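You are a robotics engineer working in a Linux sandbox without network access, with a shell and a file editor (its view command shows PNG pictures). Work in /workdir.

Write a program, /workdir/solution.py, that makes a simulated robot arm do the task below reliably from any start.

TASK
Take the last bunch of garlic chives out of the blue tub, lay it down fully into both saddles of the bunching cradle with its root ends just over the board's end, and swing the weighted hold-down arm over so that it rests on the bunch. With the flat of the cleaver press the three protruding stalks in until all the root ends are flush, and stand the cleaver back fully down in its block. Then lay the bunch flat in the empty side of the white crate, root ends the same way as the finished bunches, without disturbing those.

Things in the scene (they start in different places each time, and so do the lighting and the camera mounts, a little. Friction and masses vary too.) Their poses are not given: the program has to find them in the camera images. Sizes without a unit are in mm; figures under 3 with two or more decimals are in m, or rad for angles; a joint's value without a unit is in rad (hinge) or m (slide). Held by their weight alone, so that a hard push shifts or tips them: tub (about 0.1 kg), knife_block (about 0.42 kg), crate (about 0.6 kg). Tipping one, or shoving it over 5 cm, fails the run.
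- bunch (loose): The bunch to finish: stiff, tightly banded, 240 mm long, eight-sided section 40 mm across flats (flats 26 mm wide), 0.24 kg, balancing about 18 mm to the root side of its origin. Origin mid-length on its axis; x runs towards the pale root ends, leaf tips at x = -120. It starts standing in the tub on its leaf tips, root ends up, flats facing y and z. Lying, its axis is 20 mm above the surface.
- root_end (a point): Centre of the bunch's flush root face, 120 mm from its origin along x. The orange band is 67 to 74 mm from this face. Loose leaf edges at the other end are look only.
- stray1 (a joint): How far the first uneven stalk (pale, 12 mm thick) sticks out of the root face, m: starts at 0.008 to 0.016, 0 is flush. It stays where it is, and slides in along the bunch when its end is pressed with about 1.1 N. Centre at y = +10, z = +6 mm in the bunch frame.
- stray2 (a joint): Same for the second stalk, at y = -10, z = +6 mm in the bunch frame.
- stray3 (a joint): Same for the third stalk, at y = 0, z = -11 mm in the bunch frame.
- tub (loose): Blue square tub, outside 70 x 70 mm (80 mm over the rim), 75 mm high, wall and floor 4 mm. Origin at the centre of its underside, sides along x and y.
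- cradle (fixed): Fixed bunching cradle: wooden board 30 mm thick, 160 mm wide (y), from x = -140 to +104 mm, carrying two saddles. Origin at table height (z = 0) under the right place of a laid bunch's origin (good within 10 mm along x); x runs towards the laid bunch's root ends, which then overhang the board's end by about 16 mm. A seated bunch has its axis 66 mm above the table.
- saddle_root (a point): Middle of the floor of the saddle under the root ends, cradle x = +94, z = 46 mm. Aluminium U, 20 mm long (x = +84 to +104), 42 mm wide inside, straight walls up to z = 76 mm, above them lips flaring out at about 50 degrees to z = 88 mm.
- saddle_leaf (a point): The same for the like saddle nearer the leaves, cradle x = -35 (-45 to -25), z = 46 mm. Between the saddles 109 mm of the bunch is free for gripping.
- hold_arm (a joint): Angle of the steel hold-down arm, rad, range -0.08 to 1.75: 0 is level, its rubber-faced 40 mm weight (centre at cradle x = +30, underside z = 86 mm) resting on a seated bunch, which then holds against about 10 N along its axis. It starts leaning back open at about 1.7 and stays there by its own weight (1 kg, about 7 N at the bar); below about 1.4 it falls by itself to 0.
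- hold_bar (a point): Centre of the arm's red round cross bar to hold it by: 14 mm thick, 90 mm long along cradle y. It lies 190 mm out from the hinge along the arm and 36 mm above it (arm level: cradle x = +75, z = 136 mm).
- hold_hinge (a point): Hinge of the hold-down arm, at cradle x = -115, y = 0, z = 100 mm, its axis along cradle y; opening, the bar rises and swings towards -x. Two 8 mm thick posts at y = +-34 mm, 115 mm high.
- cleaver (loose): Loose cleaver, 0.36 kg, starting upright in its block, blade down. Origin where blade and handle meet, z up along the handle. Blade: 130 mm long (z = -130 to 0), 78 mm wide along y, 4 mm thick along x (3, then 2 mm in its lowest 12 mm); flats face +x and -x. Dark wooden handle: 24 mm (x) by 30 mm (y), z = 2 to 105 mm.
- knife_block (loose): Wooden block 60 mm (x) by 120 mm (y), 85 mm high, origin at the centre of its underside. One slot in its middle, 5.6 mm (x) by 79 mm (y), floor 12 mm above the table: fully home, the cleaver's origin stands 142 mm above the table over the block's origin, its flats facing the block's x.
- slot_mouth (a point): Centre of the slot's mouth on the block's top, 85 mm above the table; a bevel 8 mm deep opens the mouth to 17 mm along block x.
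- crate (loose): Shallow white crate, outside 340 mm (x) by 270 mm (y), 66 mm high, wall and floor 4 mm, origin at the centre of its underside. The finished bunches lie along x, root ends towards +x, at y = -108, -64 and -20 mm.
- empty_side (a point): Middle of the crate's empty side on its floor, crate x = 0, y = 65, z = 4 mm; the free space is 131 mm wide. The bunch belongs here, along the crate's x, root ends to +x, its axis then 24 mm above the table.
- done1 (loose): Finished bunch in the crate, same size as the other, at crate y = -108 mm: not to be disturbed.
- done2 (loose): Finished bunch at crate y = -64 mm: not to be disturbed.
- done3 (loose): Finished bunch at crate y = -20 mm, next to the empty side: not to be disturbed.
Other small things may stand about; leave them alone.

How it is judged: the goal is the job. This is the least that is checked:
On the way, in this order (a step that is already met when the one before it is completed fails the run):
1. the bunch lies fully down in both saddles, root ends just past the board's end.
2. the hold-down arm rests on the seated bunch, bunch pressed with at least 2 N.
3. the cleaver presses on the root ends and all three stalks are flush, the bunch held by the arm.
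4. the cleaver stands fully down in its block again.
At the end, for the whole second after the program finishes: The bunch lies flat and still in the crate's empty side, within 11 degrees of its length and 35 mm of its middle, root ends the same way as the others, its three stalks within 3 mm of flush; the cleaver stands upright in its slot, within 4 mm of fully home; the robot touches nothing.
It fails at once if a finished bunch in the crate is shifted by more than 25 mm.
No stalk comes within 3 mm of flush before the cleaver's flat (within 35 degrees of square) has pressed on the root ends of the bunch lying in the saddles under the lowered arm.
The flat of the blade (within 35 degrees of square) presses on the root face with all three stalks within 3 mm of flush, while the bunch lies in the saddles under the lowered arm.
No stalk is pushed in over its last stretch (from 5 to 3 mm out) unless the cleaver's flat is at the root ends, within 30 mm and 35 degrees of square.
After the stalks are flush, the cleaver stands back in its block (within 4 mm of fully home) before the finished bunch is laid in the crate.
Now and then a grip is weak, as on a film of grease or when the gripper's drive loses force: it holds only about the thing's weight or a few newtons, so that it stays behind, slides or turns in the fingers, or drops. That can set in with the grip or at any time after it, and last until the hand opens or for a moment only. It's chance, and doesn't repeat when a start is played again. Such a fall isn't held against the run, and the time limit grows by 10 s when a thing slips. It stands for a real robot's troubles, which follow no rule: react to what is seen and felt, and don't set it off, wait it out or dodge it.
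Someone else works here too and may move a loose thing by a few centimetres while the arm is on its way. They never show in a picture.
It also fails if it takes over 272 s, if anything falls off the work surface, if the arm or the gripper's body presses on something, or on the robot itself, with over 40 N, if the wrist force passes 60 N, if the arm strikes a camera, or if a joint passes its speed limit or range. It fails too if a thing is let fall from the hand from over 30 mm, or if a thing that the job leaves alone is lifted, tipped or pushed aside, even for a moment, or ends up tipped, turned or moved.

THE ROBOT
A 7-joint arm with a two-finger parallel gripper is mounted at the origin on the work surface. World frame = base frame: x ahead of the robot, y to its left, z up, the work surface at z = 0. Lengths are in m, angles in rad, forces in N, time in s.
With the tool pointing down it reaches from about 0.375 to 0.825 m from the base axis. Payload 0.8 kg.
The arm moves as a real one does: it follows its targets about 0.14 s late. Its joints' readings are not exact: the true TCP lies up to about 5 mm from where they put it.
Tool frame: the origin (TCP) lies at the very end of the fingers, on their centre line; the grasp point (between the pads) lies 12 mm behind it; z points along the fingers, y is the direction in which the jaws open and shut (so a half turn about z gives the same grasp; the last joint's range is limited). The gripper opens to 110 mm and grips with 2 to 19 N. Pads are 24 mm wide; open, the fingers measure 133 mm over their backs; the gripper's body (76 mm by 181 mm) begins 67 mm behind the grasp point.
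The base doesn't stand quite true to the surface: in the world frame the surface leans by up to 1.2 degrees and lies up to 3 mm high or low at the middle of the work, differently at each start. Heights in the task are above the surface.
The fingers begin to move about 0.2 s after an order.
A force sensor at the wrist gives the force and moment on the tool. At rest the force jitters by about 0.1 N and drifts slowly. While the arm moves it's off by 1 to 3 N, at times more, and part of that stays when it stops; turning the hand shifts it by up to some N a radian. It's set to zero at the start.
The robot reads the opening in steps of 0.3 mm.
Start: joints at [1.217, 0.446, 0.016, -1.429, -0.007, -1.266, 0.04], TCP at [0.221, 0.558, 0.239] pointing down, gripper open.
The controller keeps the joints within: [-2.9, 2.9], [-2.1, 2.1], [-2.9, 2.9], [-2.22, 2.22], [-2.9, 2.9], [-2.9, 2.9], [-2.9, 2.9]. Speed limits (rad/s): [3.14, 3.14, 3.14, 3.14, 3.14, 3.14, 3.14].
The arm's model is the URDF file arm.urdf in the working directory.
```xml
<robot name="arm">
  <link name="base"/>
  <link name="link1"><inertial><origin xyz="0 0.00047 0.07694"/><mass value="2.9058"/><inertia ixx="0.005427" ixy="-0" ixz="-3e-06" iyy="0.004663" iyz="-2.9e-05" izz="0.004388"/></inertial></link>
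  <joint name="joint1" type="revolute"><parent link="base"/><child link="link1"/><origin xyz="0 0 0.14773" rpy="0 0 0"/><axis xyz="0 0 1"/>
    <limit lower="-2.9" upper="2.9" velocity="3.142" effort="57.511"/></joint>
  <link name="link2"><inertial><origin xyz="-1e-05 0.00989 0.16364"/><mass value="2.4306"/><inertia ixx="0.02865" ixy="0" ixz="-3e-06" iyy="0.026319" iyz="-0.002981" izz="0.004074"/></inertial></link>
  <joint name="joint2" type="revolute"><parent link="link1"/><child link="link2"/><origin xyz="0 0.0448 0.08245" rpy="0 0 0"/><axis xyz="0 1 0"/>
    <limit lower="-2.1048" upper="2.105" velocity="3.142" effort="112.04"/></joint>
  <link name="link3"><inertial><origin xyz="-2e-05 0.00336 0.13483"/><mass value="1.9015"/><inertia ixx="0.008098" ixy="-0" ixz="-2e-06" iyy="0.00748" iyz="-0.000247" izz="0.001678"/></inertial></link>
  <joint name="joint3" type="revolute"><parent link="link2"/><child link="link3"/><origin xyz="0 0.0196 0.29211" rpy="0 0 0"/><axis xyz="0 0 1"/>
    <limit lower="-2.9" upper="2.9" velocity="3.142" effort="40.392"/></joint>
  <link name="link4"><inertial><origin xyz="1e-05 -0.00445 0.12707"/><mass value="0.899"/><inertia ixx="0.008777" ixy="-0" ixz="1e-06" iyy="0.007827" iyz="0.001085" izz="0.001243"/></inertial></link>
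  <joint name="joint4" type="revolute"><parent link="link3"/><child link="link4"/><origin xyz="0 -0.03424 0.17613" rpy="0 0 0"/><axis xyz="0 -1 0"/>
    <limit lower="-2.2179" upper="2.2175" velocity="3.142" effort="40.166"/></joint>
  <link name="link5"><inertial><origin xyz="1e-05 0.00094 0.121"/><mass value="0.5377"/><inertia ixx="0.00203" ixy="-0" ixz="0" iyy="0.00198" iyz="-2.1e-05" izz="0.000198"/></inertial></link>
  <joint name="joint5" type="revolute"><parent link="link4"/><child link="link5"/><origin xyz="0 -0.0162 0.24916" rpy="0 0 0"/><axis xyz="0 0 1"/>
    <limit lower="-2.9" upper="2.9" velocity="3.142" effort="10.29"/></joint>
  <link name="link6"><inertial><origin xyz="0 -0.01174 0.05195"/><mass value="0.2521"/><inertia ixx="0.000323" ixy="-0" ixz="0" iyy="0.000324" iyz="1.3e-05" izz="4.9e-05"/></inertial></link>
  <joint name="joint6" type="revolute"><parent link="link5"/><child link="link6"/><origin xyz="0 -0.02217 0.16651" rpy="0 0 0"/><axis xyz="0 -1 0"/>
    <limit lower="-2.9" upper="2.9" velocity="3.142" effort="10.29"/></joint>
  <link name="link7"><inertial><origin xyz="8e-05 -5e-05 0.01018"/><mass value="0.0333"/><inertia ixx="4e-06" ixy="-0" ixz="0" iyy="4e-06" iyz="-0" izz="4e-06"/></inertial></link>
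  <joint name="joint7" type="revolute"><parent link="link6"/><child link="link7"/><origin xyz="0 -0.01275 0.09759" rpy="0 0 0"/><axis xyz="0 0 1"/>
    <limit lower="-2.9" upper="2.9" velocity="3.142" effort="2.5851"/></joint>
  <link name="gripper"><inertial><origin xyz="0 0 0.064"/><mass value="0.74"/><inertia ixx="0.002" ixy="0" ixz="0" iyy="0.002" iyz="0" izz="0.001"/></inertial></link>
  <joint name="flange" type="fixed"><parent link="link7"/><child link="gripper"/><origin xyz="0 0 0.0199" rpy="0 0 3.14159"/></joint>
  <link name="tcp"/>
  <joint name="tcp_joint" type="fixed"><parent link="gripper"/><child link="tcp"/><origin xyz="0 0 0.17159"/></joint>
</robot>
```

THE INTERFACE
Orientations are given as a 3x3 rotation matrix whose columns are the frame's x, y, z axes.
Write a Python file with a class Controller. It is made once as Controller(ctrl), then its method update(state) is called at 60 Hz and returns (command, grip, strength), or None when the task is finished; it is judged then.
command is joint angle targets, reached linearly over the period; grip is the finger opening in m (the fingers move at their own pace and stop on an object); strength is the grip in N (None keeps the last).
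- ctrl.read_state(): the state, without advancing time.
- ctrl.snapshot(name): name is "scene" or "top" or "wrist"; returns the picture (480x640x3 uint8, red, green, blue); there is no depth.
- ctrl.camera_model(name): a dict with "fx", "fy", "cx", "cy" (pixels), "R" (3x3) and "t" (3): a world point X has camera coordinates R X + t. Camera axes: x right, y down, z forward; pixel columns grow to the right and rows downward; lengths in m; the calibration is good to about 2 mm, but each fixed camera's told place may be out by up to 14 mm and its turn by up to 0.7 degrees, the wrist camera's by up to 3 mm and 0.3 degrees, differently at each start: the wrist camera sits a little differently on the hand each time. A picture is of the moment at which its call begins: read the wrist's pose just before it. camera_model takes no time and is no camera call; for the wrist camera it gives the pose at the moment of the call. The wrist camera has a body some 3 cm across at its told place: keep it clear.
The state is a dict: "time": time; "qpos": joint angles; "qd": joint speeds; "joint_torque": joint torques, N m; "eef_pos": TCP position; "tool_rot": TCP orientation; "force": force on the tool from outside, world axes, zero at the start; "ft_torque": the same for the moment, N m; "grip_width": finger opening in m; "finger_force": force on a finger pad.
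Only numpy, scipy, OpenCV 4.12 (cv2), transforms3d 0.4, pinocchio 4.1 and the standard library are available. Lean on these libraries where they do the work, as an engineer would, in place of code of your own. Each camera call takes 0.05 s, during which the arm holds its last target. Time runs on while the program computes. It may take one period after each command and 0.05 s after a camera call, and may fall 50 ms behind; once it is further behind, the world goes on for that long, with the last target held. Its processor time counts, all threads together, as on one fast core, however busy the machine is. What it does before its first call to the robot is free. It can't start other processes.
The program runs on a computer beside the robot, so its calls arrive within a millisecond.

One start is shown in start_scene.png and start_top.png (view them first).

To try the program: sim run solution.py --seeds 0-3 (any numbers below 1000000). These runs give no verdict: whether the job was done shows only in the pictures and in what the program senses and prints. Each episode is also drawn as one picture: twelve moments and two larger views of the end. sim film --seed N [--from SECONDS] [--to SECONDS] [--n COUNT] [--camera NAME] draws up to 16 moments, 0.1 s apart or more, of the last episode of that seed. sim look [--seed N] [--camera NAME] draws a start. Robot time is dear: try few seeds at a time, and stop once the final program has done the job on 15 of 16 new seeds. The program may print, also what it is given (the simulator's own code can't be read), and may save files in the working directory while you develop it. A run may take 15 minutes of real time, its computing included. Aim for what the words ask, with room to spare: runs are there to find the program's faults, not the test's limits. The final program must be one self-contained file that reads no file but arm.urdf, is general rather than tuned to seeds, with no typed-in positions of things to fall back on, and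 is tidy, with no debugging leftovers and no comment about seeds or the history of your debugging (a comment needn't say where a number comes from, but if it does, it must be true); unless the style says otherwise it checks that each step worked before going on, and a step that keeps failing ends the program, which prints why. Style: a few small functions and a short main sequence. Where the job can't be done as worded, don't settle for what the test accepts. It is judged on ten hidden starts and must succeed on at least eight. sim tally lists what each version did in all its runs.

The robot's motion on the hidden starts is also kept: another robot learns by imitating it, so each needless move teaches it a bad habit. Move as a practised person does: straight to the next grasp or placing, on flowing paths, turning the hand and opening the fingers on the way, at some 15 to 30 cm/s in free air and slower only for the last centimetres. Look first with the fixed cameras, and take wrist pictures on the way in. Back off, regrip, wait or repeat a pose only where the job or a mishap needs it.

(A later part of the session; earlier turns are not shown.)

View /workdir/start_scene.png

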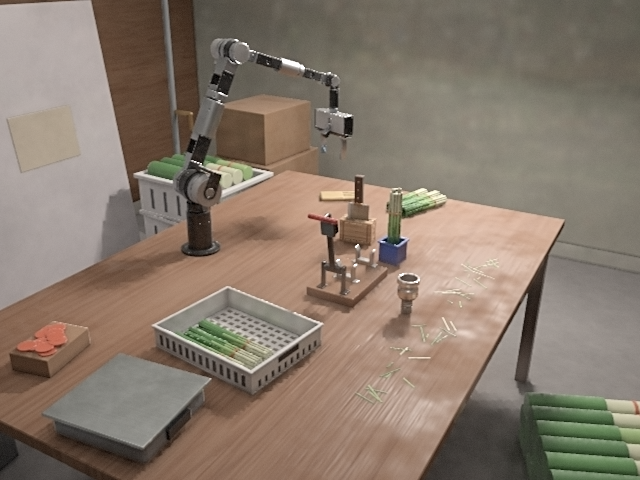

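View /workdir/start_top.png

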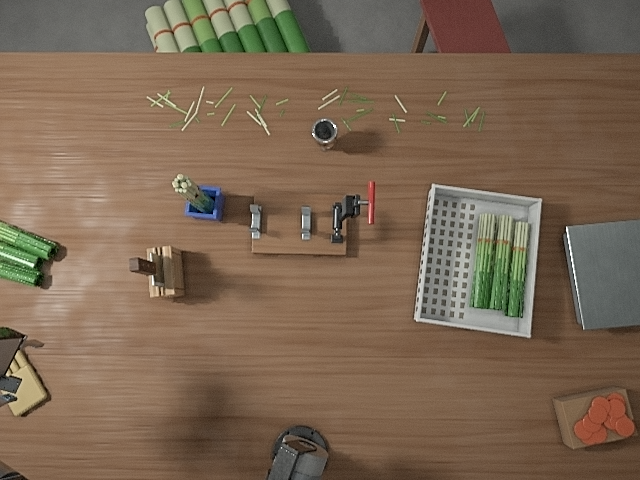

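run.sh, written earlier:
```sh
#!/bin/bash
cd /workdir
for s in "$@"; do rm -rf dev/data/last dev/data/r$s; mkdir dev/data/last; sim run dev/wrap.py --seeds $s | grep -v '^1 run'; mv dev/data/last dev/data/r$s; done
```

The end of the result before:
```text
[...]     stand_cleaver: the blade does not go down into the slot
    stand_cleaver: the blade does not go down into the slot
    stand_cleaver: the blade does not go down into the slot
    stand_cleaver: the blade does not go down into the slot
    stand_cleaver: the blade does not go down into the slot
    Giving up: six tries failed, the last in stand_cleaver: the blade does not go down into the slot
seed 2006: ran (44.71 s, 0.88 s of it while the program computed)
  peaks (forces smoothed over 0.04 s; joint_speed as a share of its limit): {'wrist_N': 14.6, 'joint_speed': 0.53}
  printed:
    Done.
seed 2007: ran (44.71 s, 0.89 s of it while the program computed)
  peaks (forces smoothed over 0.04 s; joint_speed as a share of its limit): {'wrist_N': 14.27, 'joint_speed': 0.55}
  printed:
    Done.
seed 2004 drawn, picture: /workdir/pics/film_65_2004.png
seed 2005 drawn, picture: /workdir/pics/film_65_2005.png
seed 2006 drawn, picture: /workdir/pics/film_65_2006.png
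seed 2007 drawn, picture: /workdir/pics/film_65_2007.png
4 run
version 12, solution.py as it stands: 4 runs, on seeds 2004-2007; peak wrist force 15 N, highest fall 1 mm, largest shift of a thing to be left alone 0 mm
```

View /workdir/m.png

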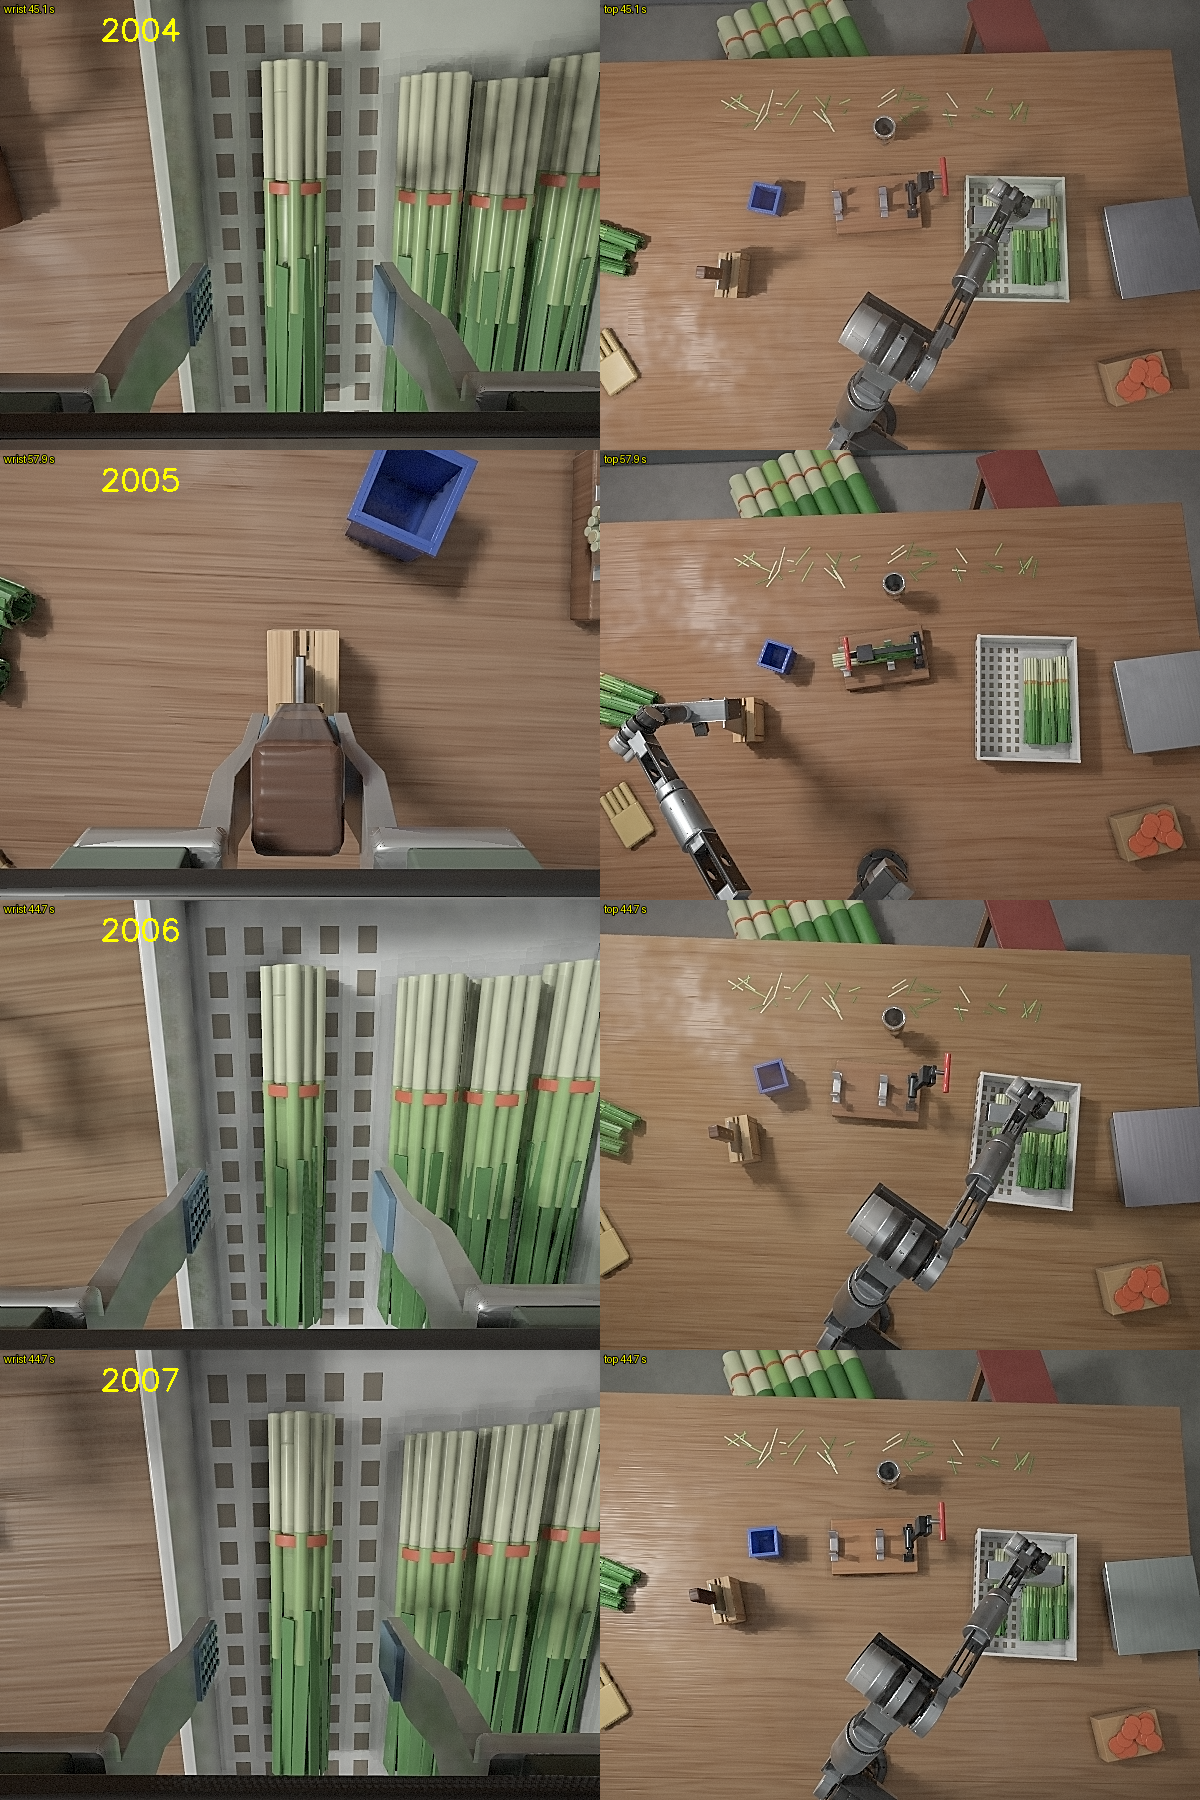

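```bash
cd /workdir && sim film --seed 2005 --from 25 --to 34 --n 16 --camera wrist; echo '{"stop":42}' > dev/cfg.json; dev/run.sh 2005; echo '{}' > dev/cfg.json; python3 dev/an.py 2005 fits 14 42 | grep -E 'knife|cleaver'; python3 dev/an.py 2005 plot 25 36; python3 dev/an.py 2005 pics 24 33
```

View /workdir/m.png

View /workdir/m2.png

```text
picture: /workdir/pics/part_11_2005.png
seed 2005: ran (43.31 s, 0.86 s of it while the program computed)
  peaks (forces smoothed over 0.04 s; joint_speed as a share of its limit): {'wrist_N': 15.85, 'joint_speed': 0.61}
seed 2005 drawn, picture: /workdir/pics/film_66_2005.png
16.9 p25 knife bl q=0.41 [427.8 373.4  -2.1  -0.1  -0.2  94.7] [-0.4  2.4  0.7  0.2 -0.   1. ]
17.2 p26 knife bl q=0.43 [429.8 372.4  -0.2  -0.6  -0.7  94.2] [ 1.6  1.3  2.7  0.8 -0.5  0.5]
17.3 p26 cleaver  q=0.45 [428.5 370.5 141.7  -0.7  -0.8  94.1] [ 0.1 -0.1 -0.1 -0.1 -0.1 -0.1]
17.5 p27 knife bl q=0.46 [430.  371.2  -1.   -0.4  -0.7  94.6] [ 1.8  0.2  1.8  0.8 -0.3  0.9]
17.5 p27 cleaver  q=0.49 [429.1 369.1 140.5  -0.5  -0.8  94.4] [-0.  -0.1 -0.5 -0.2 -0.1 -0.2]
17.9 p28 knife bl q=0.50 [430.7 368.8  -0.8  -0.2  -0.4  95.7] [ 2.4 -2.2  2.   0.4 -0.2  2.1]
17.9 p28 cleaver  q=0.52 [430.2 367.4 141.3  -0.4  -0.6  95.4] [-0.  -0.2  0.1 -0.1 -0.3 -0.3]
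18.2 p29 knife bl q=0.54 [431.  370.8  -0.6  -0.3  -1.   94.3] [ 2.8 -0.3  2.2  1.  -0.2  0.6]
18.3 p29 cleaver  q=0.56 [430.5 367.7 141.5  -0.4  -1.3  94. ] [-0.1 -0.2  0.1 -0.2 -0.3 -0.3]
18.5 p30 knife bl q=0.52 [431.1 370.8  -0.9  -0.4  -0.9  94.5] [ 2.8 -0.3  2.   0.9 -0.3  0.8]
18.6 p30 cleaver  q=0.55 [430.2 367.7 140.8  -0.6  -1.3  94.1] [-0.1 -0.2 -0.2 -0.3 -0.4 -0.4]
19.6 p31 cleaver  q=0.55 [426.6 364.7 160.8  -0.4  -0.8  94. ] [-0.6  1.   0.  -0.1 -0.  -0.6]
19.8 p32 cleaver  q=0.57 [429.2 365.9 192.3  -0.9  -1.   93.9] [-0.8  1.5  0.  -0.2  0.  -0.7]
20.1 p33 cleaver  q=0.52 [433.1 362.6 230.7  -1.4  -1.2  94. ] [-0.8  0.9  0.1 -0.1 -0.  -1. ]
20.5 p34 cleaver  q=0.51 [470.7 308.7 283.2  -1.1  -1.1  95.3] [-0.8  0.8  0.1 -0.1 -0.  -0.9]
20.8 p35 cleaver  q=0.54 [512.7 246.5 299.1  -1.2  -1.1  96.1] [-0.7  0.8  0.1 -0.1  0.  -0.8]
21.2 p36 cleaver  q=0.48 [569.7 172.3 266.9  -1.5  -0.8  97.2] [-0.7  0.5  0.1 -0.1 -0.  -0.8]
21.6 p37 cleaver  q=0.48 [587.9 141.2 181.9  -1.8  -0.5  97.4] [-0.7  0.   0.1 -0.1 -0.  -1.2]
23.5 p38 cleaver  q=0.49 [584.4 120.2 138.5  -0.5  -0.8  97.5] [-1.5  1.4  0.1  0.2 -0.2 -1.5]
23.8 p39 cleaver  q=0.48 [579.1 126.6 144.4   0.1  -0.5  97.4] [-1.5  1.6  0.  -0.  -0.1 -1.5]
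24.1 p40 cleaver  q=0.49 [579.  134.5 188.2  -0.2  -0.6  97.4] [-1.5  1.7  0.1 -0.  -0.1 -1.6]
24.1 p40 knife bl q=0.47 [426.2 371.1  -2.5  -0.1  -0.2  94.3] [-2.   0.2  0.4  0.2 -0.   0.6]
24.3 p41 cleaver  q=0.49 [563.3 163.  247.4   0.7  -0.7  96.9] [-1.6  1.8  0.1 -0.  -0.1 -1.6]
24.4 p41 knife bl q=0.47 [427.4 369.2  -0.1  -0.1  -0.2  94.4] [-0.8 -1.8  2.8  0.3 -0.1  0.7]
24.7 p42 cleaver  q=0.50 [512.8 247.5 269.9   3.8  -0.4  96. ] [-1.5  2.2  0.1 -0.  -0.2 -1.9]
24.8 p42 knife bl q=0.47 [428.2 368.6  -0.5  -0.1  -0.1  94.1] [-0.  -2.4  2.3  0.2 -0.   0.4]
25.1 p43 cleaver  q=0.55 [462.3 333.  277.3   6.9  -0.3  94.7] [-1.5  2.5  0.1 -0.1 -0.1 -2. ]
25.2 p43 knife bl q=0.47 [429.2 368.1  -1.6  -0.1  -0.1  93.8] [ 0.9 -3.   1.3  0.1 -0.   0.2]
28.9 p44 knife bl q=0.54 [429.8 367.8   0.4   0.1  -0.   94.3] [ 1.5 -3.2  3.2  0.1  0.2  0.6]
29.0 p44 cleaver  q=0.61 [430.2 367.8 142.6   0.2  -0.   94.2] [-0.1  0.   0.2  0.1  0.  -0.1]
```

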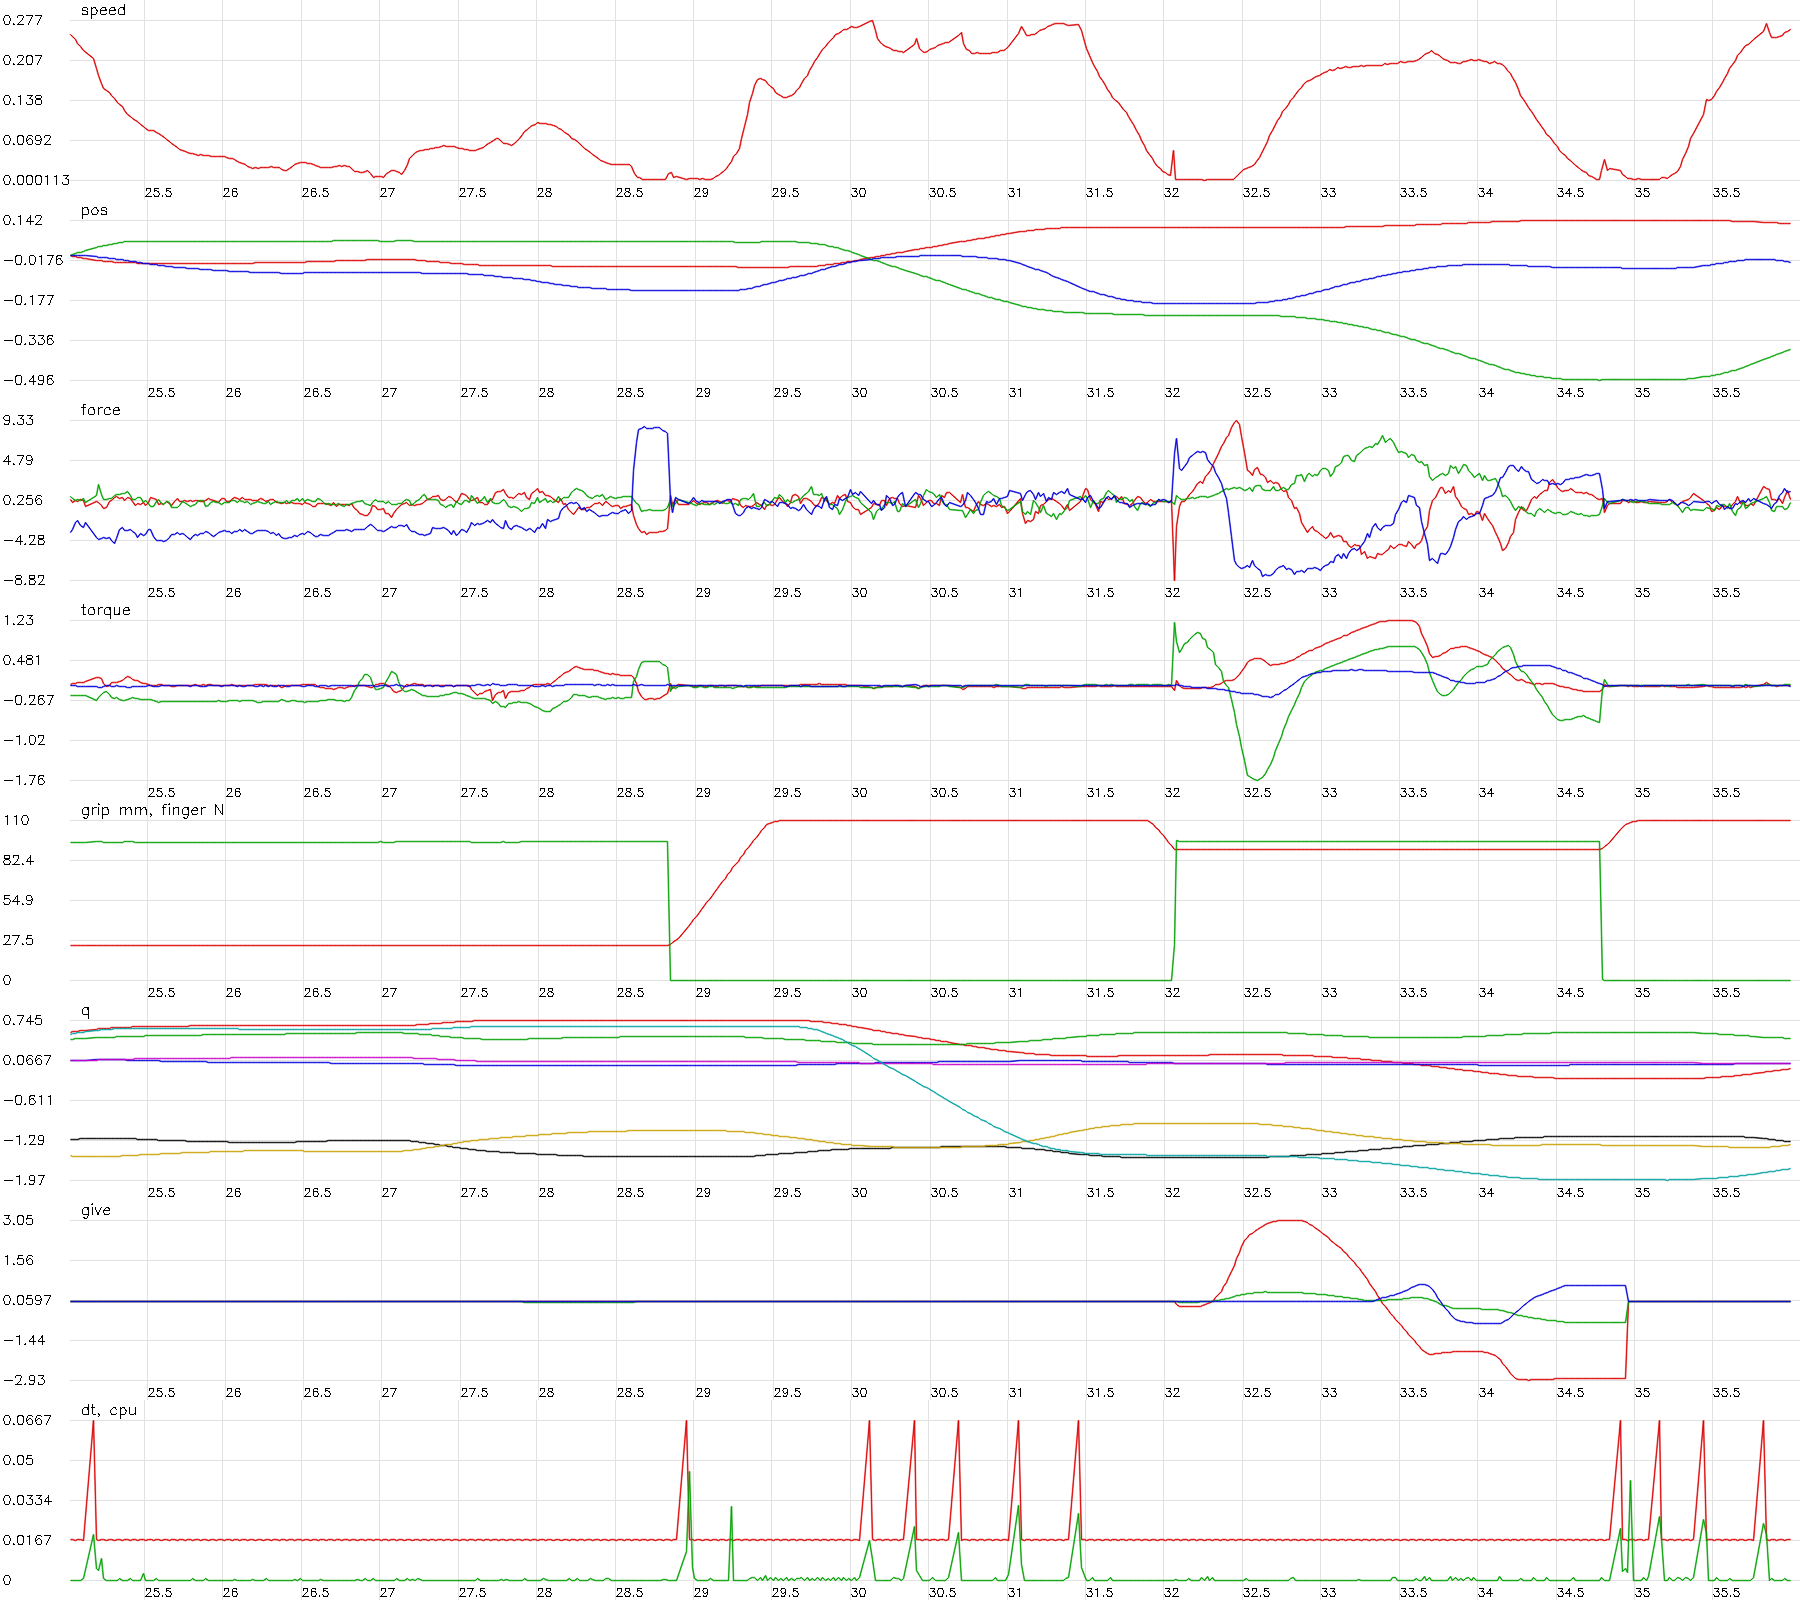

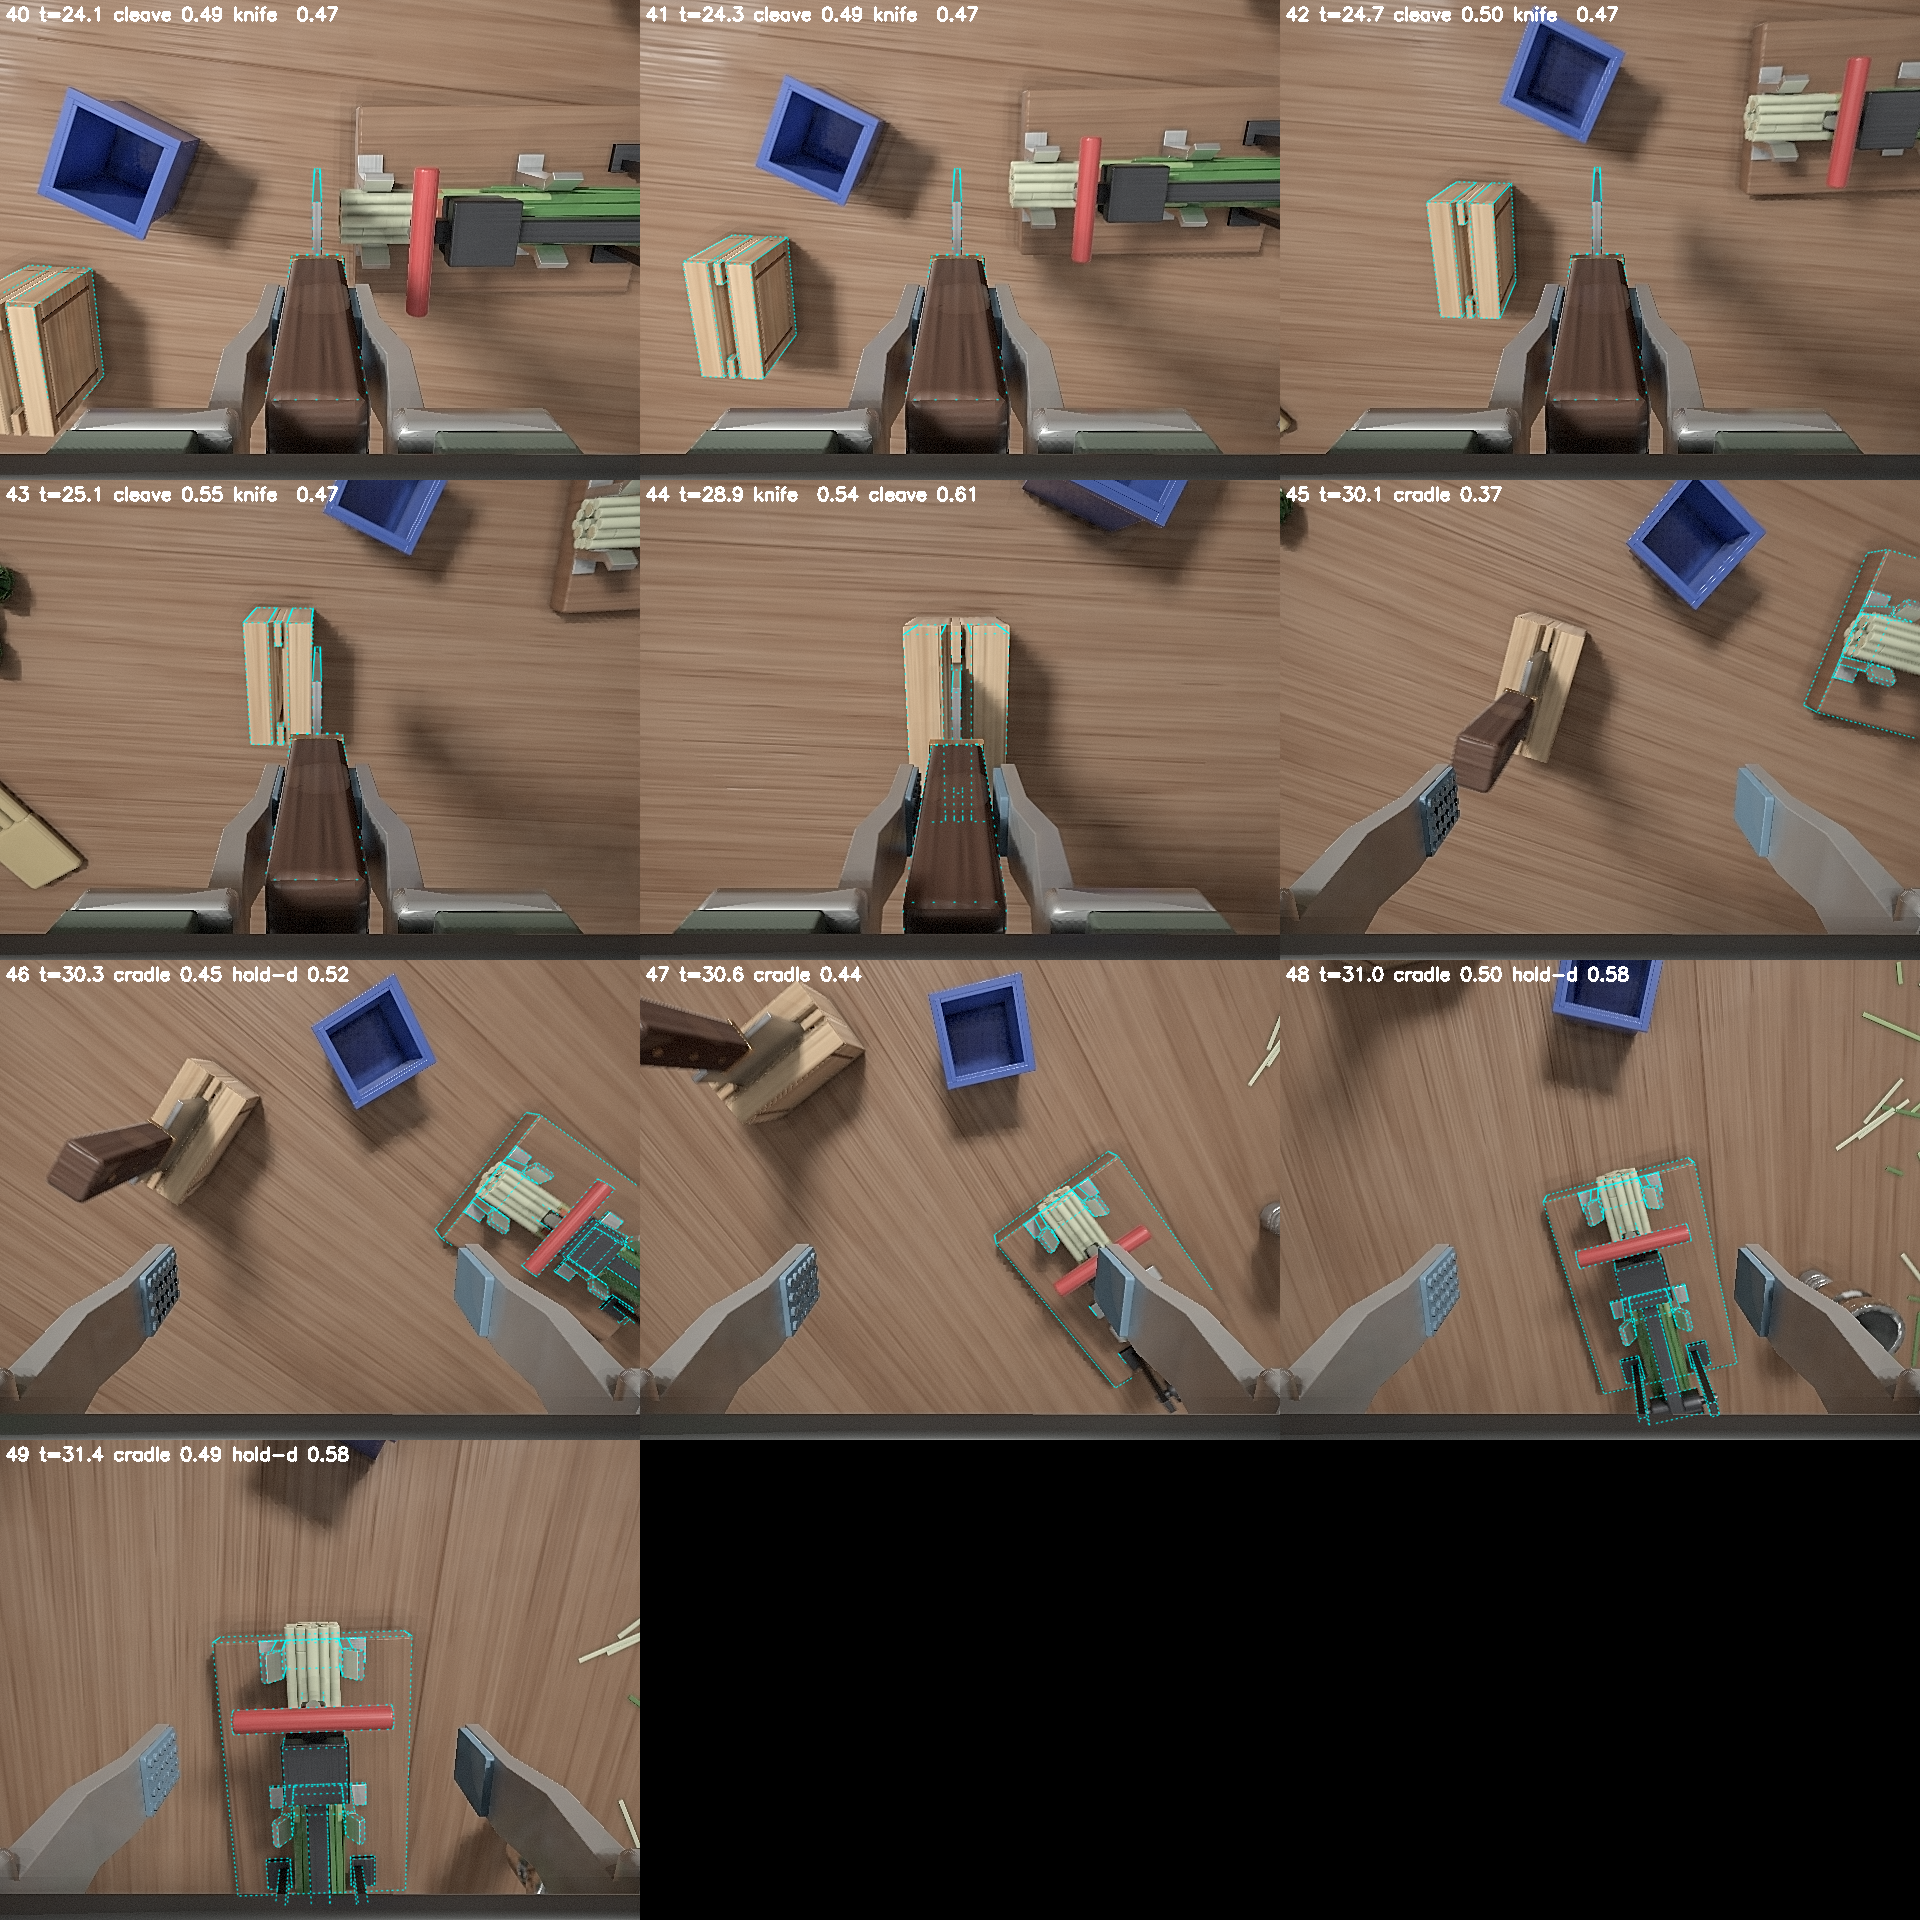

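View /workdir/pics/part_11_2005.png

View /workdir/pics/film_65_2005.png

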